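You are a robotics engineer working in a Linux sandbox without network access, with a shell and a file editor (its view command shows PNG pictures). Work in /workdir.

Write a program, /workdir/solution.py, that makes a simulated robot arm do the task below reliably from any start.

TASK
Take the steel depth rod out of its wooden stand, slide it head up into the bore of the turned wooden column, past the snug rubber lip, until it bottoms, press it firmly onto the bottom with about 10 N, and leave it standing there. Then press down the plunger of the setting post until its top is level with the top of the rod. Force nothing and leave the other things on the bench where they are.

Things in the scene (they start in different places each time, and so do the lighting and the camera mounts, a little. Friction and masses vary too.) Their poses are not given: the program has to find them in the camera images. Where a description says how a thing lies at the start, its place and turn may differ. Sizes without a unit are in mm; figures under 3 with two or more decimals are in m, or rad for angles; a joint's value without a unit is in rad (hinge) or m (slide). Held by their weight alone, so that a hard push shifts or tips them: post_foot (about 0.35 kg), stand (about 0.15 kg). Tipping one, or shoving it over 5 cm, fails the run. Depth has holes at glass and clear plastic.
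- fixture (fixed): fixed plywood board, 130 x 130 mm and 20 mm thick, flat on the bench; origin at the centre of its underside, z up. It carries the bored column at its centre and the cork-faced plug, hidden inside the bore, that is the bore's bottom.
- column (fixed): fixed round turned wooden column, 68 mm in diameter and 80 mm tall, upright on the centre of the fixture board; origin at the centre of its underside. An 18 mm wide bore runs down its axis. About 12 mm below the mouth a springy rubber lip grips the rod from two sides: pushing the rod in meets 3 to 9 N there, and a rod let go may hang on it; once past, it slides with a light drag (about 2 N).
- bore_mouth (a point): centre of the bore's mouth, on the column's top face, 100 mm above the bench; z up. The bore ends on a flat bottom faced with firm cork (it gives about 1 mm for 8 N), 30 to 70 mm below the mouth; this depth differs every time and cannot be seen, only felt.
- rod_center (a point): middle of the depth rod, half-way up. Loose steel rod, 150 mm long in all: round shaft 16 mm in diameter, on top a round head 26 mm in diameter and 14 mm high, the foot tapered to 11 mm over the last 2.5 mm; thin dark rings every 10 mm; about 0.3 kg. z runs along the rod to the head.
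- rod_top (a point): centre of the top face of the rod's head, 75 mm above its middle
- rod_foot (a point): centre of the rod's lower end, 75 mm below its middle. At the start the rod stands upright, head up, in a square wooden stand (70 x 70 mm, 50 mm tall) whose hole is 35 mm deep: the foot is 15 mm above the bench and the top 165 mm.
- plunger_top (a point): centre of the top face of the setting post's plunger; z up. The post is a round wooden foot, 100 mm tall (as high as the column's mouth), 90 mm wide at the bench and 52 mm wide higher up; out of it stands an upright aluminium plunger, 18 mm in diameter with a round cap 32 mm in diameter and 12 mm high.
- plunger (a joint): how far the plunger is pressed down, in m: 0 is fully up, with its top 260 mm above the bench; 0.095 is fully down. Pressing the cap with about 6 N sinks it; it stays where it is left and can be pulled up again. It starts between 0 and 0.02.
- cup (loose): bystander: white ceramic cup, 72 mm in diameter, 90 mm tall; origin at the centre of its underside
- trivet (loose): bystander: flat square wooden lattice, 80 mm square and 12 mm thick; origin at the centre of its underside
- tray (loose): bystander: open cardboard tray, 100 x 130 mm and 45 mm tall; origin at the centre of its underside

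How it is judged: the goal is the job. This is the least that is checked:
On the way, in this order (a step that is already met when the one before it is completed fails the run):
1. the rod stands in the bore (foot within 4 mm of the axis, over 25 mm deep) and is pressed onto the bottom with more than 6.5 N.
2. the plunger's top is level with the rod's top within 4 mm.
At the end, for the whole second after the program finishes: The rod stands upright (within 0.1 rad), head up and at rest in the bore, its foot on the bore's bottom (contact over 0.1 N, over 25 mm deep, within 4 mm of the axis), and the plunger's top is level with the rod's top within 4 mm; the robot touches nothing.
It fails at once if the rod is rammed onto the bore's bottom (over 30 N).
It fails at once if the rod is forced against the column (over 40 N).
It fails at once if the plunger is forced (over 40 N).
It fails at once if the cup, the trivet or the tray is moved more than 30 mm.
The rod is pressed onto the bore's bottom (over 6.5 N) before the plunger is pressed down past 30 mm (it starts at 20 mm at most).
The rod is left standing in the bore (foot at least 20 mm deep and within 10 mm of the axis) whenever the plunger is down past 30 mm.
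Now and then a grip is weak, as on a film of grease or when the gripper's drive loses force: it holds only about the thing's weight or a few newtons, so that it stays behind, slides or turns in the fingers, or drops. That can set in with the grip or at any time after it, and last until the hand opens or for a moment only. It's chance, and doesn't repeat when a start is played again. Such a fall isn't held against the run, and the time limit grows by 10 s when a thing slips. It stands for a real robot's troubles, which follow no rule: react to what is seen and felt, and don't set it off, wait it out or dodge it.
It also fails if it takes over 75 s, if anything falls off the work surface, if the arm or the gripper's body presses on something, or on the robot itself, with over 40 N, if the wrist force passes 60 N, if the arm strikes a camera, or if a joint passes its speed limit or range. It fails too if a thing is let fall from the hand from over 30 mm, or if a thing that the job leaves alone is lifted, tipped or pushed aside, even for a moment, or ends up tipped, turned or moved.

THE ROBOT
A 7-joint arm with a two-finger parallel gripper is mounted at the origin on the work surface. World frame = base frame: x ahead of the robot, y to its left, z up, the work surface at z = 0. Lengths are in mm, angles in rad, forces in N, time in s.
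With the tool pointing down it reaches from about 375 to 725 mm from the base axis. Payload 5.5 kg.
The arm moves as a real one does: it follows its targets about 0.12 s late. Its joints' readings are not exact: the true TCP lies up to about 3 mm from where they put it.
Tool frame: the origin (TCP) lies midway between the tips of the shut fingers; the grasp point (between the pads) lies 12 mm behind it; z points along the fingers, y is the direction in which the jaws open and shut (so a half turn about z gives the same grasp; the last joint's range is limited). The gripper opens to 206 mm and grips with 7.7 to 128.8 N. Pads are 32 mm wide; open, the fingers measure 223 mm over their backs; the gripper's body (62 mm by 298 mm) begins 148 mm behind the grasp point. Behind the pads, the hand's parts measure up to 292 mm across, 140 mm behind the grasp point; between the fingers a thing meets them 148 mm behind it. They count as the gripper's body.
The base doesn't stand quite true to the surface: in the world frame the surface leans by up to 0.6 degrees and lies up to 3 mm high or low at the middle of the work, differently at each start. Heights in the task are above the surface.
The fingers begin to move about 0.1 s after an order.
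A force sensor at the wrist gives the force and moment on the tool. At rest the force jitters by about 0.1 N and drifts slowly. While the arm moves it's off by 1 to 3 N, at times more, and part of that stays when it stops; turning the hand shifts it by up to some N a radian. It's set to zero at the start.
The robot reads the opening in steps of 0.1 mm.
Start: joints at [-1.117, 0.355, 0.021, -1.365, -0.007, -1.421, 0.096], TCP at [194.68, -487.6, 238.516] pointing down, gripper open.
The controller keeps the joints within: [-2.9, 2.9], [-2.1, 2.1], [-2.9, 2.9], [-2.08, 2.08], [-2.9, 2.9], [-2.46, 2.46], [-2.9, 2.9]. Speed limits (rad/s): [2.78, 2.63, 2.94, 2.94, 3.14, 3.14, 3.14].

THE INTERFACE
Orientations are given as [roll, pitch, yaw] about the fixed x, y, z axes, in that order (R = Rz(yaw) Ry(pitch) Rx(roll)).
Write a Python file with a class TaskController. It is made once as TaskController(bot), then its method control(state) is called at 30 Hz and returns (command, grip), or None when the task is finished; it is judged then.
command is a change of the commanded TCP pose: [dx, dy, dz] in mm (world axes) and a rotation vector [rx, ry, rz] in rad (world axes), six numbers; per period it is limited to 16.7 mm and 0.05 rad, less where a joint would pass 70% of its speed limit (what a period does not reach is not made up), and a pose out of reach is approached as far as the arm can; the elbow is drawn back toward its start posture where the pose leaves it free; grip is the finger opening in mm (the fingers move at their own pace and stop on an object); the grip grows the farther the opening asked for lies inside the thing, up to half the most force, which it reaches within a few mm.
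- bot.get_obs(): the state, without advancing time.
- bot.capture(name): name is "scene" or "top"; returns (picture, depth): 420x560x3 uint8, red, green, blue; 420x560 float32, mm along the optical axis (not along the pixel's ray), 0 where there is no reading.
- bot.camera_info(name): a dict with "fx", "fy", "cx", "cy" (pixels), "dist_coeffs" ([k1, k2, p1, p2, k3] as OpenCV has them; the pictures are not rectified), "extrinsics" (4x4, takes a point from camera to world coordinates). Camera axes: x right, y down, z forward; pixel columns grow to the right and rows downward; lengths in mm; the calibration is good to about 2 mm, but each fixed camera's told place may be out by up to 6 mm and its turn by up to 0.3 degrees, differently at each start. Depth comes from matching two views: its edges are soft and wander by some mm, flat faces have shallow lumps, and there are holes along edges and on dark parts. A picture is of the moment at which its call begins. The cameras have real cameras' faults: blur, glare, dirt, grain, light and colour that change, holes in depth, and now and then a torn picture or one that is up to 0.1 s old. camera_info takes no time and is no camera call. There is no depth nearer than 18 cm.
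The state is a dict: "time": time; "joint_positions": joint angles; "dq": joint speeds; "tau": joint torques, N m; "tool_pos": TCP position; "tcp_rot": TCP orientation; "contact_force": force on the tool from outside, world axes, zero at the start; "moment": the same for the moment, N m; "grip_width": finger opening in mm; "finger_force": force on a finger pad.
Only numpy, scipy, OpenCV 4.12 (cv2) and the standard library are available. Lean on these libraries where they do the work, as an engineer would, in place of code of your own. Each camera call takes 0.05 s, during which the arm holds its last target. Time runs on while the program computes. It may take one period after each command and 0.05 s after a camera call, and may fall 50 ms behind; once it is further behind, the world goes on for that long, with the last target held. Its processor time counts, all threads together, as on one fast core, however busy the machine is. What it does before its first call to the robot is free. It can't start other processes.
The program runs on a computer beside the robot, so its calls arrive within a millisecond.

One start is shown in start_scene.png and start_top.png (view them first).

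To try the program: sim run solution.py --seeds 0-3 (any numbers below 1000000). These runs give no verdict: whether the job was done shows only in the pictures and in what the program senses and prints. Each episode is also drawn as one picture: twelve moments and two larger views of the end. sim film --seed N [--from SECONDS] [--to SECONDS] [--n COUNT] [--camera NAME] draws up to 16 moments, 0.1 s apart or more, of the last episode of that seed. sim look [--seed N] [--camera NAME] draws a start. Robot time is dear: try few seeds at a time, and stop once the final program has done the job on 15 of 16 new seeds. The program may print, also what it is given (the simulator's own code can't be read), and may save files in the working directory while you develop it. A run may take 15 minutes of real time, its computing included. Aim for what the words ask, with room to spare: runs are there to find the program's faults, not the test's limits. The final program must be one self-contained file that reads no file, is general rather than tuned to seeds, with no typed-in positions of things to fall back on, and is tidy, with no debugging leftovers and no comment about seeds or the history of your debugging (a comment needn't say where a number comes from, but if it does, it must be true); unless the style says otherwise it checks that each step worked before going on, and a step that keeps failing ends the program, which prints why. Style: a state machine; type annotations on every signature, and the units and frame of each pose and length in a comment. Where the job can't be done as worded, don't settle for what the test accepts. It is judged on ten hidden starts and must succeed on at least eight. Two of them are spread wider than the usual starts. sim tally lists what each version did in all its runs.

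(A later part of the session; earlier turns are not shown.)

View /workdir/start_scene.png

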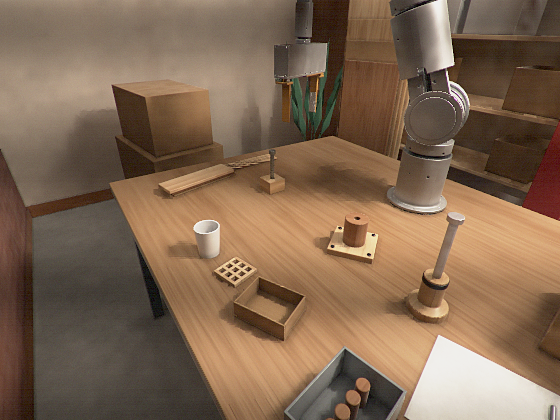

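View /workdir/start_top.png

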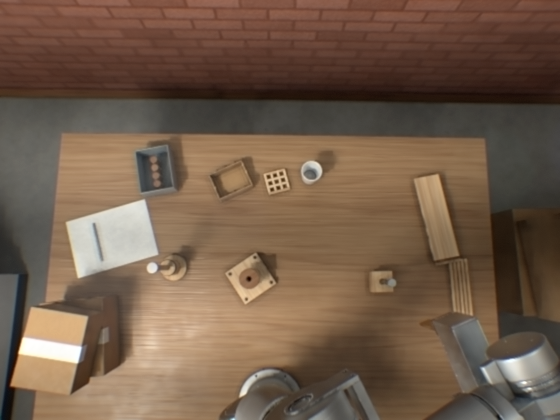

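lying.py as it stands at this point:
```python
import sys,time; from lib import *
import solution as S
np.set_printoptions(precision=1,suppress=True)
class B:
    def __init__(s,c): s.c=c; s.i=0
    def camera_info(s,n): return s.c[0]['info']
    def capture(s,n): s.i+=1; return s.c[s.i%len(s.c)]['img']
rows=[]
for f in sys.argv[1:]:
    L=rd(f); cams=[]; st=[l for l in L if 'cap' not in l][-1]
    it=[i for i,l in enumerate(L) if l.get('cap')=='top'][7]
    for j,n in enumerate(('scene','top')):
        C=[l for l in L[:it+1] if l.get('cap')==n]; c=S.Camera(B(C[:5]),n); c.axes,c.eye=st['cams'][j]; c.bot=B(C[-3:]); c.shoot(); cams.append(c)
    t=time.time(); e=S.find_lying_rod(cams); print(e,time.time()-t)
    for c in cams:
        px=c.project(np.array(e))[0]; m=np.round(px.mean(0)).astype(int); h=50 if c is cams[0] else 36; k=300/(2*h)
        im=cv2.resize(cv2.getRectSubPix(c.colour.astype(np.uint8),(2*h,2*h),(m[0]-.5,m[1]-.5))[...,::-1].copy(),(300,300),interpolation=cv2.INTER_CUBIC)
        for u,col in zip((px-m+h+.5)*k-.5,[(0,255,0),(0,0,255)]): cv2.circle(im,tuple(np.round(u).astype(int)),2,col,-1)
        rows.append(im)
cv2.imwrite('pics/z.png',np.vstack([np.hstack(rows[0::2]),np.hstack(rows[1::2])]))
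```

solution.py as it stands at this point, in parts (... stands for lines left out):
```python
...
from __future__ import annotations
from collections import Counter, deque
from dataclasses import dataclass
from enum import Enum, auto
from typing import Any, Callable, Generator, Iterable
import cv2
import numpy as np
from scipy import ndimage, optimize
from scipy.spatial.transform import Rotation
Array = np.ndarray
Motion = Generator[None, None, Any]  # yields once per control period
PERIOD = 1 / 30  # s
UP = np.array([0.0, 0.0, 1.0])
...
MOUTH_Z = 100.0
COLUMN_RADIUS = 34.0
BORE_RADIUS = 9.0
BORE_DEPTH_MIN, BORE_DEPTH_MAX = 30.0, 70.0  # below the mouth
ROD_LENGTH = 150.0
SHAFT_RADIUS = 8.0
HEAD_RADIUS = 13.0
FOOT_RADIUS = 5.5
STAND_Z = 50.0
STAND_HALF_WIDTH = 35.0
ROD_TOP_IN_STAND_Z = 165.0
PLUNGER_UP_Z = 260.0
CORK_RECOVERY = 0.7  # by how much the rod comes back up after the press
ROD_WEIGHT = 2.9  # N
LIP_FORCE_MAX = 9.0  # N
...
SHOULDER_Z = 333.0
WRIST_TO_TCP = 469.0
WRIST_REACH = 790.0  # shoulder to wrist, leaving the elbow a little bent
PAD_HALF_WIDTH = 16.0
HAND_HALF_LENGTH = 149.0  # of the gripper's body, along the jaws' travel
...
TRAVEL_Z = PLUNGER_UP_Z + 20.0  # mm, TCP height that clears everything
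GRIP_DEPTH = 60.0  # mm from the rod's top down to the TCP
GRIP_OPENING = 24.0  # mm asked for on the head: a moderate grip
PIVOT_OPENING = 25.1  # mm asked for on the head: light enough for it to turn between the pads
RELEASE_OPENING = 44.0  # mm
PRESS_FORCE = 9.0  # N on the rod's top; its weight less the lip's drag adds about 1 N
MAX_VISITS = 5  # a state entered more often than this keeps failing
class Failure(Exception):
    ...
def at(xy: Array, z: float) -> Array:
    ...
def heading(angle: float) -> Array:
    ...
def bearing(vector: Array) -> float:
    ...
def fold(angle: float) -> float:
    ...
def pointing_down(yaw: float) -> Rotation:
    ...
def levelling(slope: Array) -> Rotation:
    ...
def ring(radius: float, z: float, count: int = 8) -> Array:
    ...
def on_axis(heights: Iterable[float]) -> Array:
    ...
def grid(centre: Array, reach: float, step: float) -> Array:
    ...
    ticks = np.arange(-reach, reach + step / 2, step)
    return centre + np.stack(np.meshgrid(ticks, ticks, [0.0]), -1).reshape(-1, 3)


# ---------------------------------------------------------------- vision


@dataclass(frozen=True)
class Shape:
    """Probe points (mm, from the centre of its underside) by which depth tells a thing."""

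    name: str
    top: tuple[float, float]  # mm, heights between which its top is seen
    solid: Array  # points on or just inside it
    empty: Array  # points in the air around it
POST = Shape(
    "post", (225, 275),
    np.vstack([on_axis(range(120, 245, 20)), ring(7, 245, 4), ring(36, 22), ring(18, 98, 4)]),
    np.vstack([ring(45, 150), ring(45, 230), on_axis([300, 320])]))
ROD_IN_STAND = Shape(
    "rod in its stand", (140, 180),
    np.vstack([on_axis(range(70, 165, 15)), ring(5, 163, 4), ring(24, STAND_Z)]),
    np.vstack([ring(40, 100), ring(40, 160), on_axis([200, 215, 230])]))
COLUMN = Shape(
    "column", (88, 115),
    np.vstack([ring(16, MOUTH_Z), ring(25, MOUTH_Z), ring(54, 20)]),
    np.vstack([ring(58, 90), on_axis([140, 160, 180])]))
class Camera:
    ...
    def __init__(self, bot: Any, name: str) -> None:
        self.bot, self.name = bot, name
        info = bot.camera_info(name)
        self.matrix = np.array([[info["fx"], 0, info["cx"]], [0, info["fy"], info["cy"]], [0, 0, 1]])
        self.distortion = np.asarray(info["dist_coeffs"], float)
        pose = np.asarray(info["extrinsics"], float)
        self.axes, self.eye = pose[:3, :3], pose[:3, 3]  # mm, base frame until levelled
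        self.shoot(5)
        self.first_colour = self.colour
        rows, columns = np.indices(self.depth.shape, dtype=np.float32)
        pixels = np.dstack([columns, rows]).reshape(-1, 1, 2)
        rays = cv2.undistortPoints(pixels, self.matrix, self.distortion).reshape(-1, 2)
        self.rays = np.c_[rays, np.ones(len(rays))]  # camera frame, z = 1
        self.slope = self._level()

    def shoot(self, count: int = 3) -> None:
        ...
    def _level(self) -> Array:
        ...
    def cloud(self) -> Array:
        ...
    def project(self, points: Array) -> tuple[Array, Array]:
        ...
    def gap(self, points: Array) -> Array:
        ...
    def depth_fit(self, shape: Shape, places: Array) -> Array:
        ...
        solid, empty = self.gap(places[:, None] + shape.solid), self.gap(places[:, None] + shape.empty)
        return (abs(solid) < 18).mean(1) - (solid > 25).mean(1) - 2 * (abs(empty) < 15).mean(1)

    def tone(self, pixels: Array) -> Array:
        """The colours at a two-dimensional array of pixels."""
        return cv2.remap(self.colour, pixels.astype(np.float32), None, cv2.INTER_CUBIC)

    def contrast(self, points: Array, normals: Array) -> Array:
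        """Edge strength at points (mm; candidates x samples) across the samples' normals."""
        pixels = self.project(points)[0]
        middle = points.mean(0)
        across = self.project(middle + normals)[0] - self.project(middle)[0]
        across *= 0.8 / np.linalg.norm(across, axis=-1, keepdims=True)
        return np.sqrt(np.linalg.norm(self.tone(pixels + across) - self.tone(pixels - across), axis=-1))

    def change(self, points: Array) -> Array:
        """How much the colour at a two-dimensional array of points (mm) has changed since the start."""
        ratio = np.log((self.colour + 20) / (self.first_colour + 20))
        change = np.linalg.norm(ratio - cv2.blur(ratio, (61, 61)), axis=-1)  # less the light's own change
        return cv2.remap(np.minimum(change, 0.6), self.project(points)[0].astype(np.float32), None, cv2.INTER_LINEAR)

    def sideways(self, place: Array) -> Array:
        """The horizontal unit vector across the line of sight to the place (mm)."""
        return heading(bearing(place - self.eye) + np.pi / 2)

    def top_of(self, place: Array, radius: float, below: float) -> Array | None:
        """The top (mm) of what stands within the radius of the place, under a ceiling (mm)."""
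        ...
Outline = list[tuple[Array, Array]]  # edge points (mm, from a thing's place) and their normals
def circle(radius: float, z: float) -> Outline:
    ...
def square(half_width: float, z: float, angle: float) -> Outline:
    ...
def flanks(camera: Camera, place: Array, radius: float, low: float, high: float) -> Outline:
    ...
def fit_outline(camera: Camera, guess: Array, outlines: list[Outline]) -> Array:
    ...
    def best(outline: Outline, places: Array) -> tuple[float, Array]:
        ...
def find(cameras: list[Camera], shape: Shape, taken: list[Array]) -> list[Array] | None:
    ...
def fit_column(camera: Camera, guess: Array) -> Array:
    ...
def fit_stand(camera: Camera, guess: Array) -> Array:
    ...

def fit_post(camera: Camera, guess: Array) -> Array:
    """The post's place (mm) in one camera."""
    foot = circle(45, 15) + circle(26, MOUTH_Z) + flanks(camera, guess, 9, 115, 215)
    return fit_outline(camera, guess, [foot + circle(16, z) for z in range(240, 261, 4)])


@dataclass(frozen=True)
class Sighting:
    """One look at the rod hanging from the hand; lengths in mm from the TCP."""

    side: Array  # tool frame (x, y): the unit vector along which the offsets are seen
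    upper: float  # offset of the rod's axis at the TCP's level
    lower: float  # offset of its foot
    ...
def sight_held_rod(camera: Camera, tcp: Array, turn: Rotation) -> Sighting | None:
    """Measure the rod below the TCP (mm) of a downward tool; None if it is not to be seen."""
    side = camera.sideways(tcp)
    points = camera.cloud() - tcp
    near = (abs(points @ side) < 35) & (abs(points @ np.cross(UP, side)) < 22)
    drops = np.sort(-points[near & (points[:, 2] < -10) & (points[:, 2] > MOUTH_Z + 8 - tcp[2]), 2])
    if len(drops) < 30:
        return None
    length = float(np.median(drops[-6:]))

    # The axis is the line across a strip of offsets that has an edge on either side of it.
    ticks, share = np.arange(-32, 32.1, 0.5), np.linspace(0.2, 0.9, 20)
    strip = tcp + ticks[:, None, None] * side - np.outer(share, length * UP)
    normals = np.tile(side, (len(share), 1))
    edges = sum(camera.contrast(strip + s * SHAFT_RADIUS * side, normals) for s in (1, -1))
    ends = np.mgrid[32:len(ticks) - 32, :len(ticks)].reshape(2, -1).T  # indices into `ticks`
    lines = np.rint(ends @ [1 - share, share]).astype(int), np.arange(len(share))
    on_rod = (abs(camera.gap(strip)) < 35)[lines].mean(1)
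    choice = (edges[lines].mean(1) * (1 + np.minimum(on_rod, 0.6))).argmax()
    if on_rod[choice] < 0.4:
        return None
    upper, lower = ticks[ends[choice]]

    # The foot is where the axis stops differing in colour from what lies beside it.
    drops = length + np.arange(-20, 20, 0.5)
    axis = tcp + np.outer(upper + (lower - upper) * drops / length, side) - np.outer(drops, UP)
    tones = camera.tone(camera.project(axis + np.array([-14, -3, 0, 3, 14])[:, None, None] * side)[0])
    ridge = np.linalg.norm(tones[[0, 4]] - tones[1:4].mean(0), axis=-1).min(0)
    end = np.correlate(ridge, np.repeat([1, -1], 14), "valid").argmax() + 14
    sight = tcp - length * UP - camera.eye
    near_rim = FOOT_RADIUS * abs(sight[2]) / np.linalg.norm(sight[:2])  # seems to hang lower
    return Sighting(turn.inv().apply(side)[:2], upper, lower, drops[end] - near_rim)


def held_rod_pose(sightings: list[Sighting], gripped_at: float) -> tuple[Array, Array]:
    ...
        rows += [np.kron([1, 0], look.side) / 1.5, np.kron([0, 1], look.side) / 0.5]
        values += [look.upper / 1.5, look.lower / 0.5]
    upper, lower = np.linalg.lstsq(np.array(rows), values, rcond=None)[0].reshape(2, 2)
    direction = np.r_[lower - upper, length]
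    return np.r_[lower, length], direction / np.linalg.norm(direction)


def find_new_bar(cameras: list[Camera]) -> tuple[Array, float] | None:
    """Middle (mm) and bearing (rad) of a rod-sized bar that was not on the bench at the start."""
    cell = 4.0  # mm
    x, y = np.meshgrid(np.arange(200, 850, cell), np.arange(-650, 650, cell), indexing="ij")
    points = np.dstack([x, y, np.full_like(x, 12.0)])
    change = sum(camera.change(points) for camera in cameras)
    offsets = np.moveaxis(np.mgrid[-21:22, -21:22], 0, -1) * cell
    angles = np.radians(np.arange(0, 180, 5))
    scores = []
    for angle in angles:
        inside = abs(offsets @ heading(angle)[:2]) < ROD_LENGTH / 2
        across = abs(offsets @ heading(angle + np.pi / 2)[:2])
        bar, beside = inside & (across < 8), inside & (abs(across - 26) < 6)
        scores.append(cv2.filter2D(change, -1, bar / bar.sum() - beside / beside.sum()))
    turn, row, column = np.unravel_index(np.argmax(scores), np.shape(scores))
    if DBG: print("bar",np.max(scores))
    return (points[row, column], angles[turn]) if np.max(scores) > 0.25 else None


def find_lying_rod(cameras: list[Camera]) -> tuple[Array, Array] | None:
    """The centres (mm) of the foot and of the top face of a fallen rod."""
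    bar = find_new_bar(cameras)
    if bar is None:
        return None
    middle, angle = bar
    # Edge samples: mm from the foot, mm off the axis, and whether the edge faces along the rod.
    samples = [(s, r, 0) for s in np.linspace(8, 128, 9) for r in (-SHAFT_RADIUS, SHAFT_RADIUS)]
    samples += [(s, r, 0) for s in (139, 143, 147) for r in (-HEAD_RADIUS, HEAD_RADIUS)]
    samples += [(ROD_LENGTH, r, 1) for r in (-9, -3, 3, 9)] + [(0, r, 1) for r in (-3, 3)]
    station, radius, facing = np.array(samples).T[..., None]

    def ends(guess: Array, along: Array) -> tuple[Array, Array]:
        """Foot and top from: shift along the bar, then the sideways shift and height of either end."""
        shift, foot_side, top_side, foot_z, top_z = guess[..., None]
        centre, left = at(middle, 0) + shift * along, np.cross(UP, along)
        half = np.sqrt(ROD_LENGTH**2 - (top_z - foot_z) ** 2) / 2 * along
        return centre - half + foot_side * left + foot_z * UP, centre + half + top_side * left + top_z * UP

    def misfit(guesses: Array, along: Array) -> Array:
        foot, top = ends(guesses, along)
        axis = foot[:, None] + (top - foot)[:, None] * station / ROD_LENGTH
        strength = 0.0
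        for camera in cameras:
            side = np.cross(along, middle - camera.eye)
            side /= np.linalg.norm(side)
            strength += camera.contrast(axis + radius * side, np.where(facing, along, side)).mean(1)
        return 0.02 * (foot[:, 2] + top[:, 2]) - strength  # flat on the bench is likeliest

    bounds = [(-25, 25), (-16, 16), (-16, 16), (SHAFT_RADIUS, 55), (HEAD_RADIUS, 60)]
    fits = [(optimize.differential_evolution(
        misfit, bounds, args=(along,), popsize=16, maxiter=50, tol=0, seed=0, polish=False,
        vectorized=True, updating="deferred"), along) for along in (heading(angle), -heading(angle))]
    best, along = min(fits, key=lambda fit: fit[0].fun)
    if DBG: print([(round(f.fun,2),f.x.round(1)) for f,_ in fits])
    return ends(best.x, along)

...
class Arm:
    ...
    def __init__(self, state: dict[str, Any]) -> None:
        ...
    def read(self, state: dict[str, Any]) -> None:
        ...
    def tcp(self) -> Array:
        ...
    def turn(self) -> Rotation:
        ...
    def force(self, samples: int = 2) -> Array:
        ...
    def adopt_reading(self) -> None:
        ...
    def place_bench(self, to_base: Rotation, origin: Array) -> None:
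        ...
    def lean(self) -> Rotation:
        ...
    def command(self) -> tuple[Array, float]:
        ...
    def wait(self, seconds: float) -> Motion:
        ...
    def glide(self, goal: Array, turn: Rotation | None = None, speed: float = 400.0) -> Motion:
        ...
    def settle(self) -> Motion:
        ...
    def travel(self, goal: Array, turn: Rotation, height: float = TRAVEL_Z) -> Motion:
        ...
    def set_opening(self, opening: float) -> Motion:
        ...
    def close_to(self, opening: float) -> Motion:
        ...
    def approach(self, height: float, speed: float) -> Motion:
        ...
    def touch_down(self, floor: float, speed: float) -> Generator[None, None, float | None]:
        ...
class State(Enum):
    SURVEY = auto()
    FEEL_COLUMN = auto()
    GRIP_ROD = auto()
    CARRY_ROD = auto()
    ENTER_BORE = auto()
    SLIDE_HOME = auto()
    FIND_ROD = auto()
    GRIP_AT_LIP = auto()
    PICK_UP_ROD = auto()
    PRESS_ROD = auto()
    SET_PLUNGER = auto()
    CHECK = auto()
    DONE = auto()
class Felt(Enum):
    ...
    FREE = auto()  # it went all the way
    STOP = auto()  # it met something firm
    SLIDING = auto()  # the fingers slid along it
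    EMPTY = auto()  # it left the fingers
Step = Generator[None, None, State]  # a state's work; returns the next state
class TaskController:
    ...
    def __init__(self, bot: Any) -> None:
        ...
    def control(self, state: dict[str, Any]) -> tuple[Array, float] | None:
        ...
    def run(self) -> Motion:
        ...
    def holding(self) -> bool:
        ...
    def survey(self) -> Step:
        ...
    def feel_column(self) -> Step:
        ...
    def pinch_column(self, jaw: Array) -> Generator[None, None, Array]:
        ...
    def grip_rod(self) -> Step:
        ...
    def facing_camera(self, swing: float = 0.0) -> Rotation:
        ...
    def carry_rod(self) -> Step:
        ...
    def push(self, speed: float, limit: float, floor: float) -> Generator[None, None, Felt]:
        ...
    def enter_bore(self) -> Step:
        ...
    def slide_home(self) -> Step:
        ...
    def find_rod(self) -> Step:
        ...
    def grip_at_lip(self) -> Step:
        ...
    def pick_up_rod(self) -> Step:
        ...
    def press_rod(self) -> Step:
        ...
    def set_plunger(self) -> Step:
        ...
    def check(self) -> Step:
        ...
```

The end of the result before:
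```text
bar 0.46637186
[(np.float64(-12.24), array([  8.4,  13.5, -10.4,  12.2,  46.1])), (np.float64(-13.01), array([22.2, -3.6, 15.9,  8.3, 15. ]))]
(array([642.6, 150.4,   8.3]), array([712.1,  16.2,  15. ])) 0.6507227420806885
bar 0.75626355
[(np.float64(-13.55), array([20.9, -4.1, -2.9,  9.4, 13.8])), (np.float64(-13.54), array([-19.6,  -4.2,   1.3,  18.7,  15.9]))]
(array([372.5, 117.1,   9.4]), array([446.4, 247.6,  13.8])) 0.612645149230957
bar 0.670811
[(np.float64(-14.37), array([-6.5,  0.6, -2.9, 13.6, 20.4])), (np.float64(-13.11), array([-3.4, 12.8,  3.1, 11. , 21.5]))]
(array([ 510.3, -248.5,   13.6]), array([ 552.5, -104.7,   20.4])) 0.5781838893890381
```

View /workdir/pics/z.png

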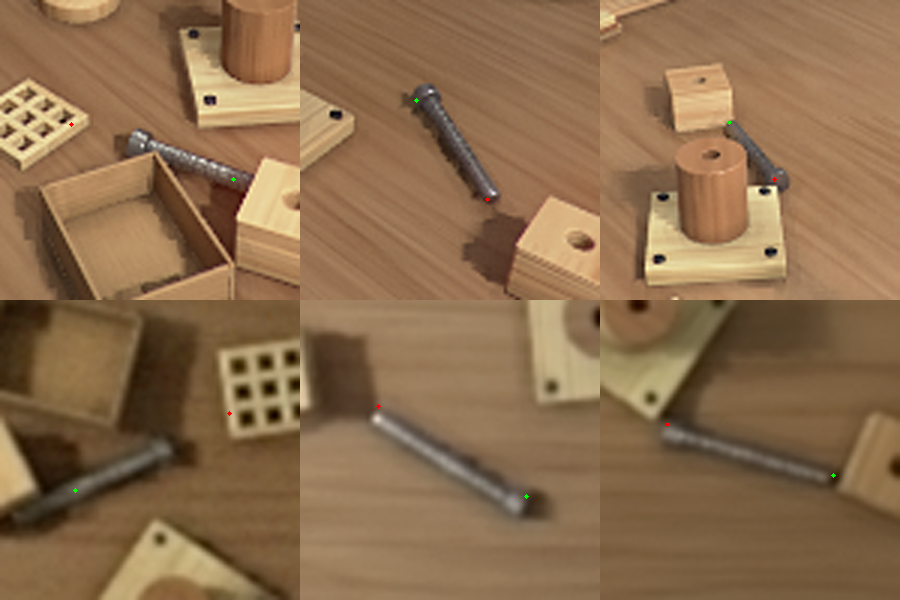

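```bash
cd /workdir; cat > feat.py <<'E'
exec(open('lying.py').read().split("    t=time.time()")[0]+'''
    r=[]
    mid,_=S.find_new_bar(cams)
    for c,n in zip(cams,('scene','top')):
        m=np.round(c.project(mid[None])[0][0]).astype(int); h=60 if c is cams[0] else 45
        q=np.log((c.colour+20)/(c.first_colour+20)); q=q[...,2]-q[...,0]; q-=cv2.blur(q,(61,61))
        d0=np.median([l['img'][1] for l in L if l.get('cap')==n][:5],0)
        for im in (128+q*300,128+np.nan_to_num(d0-c.depth)*4):
            r.append(cv2.resize(np.clip(im,0,255).astype(np.uint8)[m[1]-h:m[1]+h,m[0]-h:m[0]+h],(400,400),interpolation=0))
    rows.append(np.hstack(r))
cv2.imwrite('pics/z.png',np.vstack(rows))
''')
E
python3 feat.py data/r6451889497.log data/r6451914544.log data/r6452183138.log
```

View /workdir/pics/z.png

```text
bar 0.46637186
bar 0.75626355
bar 0.670811
```

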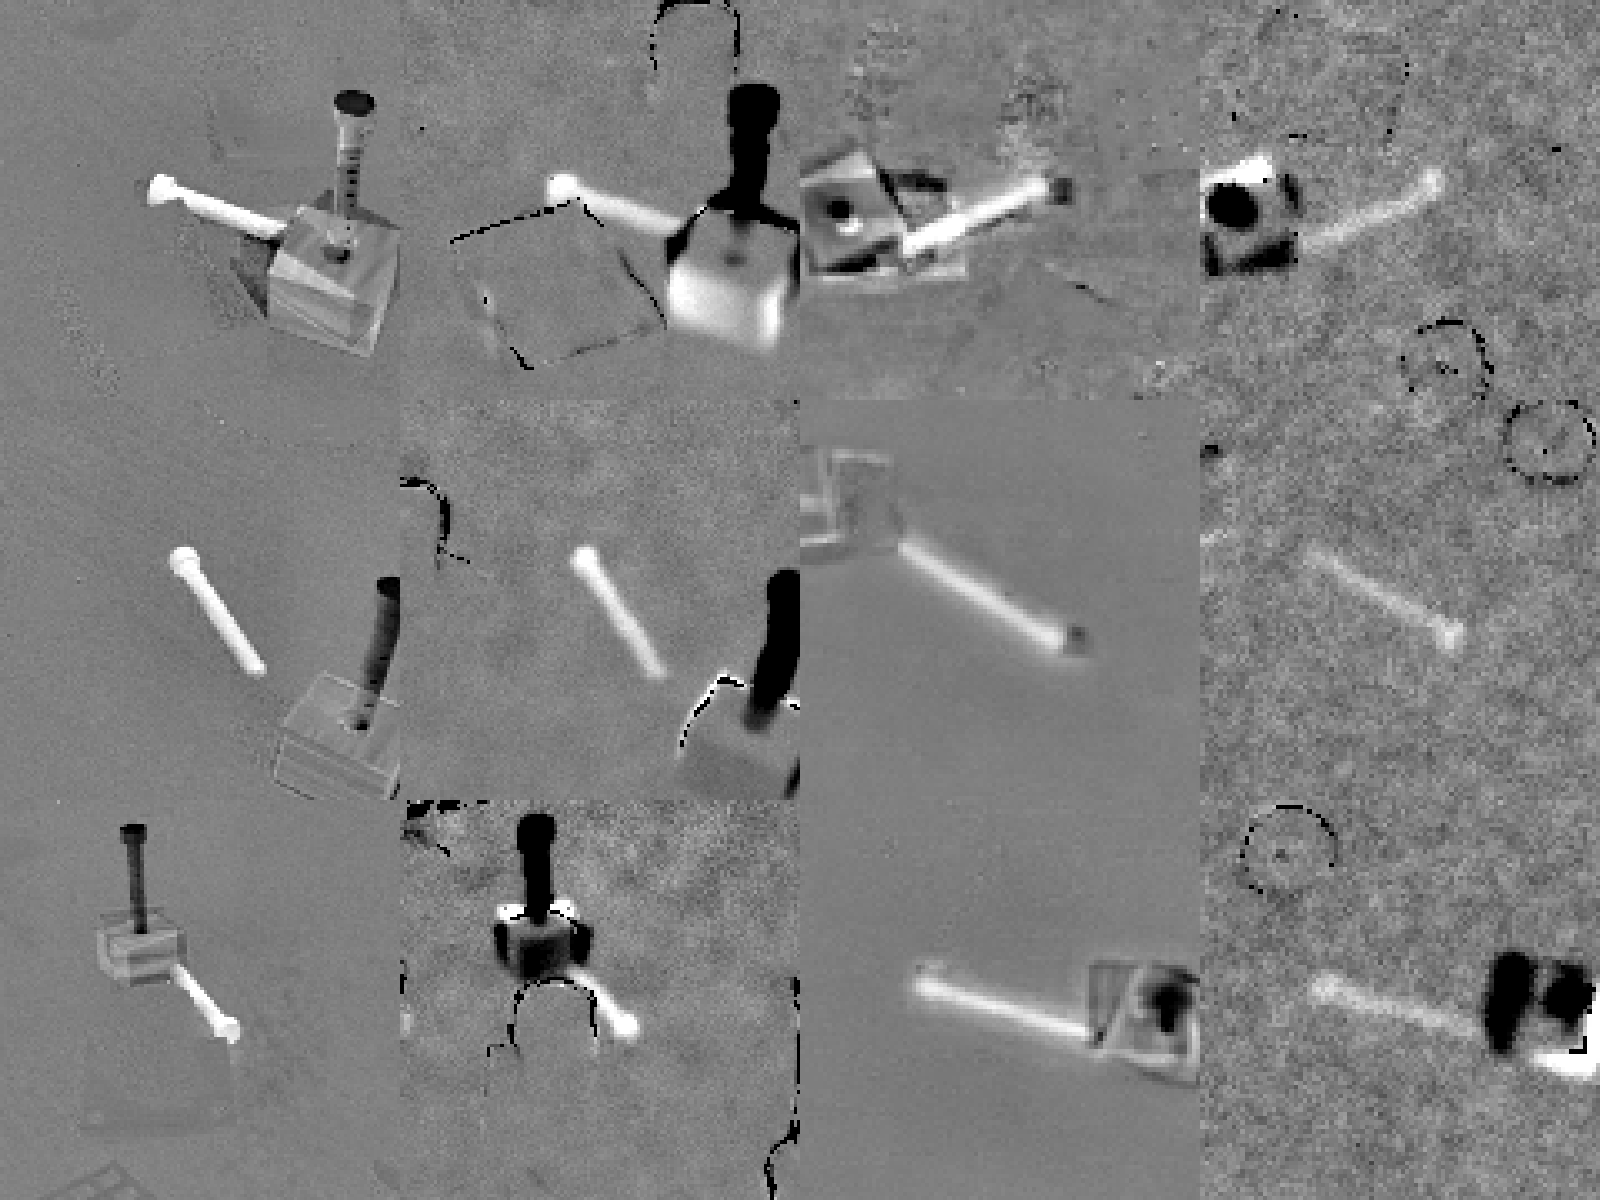

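```bash
cd /workdir; python3 - <<'E'
s=open('solution.py').read()
s=s.replace("self.first_colour = self.colour","self.first_colour, self.first_depth = self.colour, self.depth")
a=s.index("    def change("); b=s.index("    def sideways(")
s=s[:a]+'''    def new_steel(self) -> Array:
        """A picture, 0 to 1, of where wood has given way to something bluer and nearer since the start."""
        ratio = np.log((self.colour + 20) / (self.first_colour + 20))
        bluer = ratio[..., 2] - ratio[..., 0]
        bluer -= cv2.blur(bluer, (61, 61))  # the light's own change
        nearer = np.nan_to_num(self.first_depth - self.depth)
        return (0.6 * np.clip(bluer / 0.4, 0, 1) + 0.4 * np.clip(nearer / 25, 0, 1)).astype(np.float32)

'''+s[b:]
a=s.index("    def tone("); b=s.index("    def contrast(")
s=s[:a]+s[b:]
s=s.replace("self.tone(pixels + across) - self.tone(pixels - across)","sample(self.colour, pixels + across) - sample(self.colour, pixels - across)").replace("camera.tone(camera.project(","sample(camera.colour, camera.project(")
s=s.replace('''@dataclass(frozen=True)
class Shape''','''def sample(picture: Array, pixels: Array) -> Array:
    """The picture's values at a two-dimensional array of pixels (column, row)."""
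    return cv2.remap(picture, pixels.astype(np.float32), None, cv2.INTER_CUBIC)


@dataclass(frozen=True)
class Shape''')
s=s.replace("def find_new_bar(cameras: list[Camera])","def find_bar(views: list[tuple[Camera, Array]])").replace("of a rod-sized bar that was not on the bench at the start.","of a rod-sized bar on the bench, in the cameras' pictures of new steel.")
s=s.replace("change = sum(camera.change(points) for camera in cameras)","plan = sum(sample(steel, camera.project(points)[0]) for camera, steel in views)").replace("cv2.filter2D(change,","cv2.filter2D(plan,")
s=s.replace("    bar = find_new_bar(cameras)\n","    views = [(camera, camera.new_steel()) for camera in cameras]\n    bar = find_bar(views)\n")
a=s.index("    # Edge samples: mm from"); b=s.index("    def ends(")
s=s[:a]+'''    # Probes on the rod (weight 1) and just off it (-1): mm from the foot, mm off the axis, weight.
    probes = [(s, r, 1) for s in np.linspace(4, 130, 7) for r in (-4, 4)]
    probes += [(s, r, -1) for s in np.linspace(4, 126, 7) for r in (-12, 12)]
    probes += [(s, r, 1) for s in (139, 146) for r in (-10, 0, 10)] + [(143, r, -1) for r in (-18, 18)]
    probes += [(156, r, -1) for r in (-7, 0, 7)] + [(-6, 0, -1)]
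    station, radius, weight = np.array(probes).T[..., None]

'''+s[b:]
s=s.replace('''        for camera in cameras:
            side = np.cross(along''','''        for camera, steel in views:
            side = np.cross(along''').replace("strength += camera.contrast(axis + radius * side, np.where(facing, along, side)).mean(1)","strength += sample(steel, camera.project(axis + radius * side)[0]) @ weight[:, 0]").replace("return 0.02 * (foot","return 0.03 * (foot").replace("[(-25, 25), (-16","[(-30, 30), (-16")
open('solution.py','w').write(s)
E
python3 lying.py data/r6451889497.log data/r6451914544.log data/r6452183138.log
```

View /workdir/pics/z.png

```text
bar 1.146972
[(np.float64(-16.85), array([-6.3,  2. , -4.5, 13.3, 14.6])), (np.float64(-22.1), array([-14.6,   0.9,   2.6,  11.4,  15.2]))]
(array([618.9, 199.5,  11.4]), array([683.9,  64.4,  15.2])) 0.5886244773864746
bar 1.3773644
[(np.float64(-18.81), array([ 7.6, -1.6,  1.1,  9.8, 14.1])), (np.float64(-23.84), array([-6.3, -1.3,  4.8, 10. , 20.4]))]
(array([435.4, 248.9,  10. ]), array([365.9, 116.2,  20.4])) 0.5972204208374023
bar 1.3606557
[(np.float64(-21.75), array([-3.5,  1. , -3.8,  8. , 19.3])), (np.float64(-19.07), array([-1. , -0.1,  1.5, 13.4, 13.1]))]
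(array([ 506.7, -245.3,    8. ]), array([ 550.2, -102.1,   19.3])) 0.572455644607544
```

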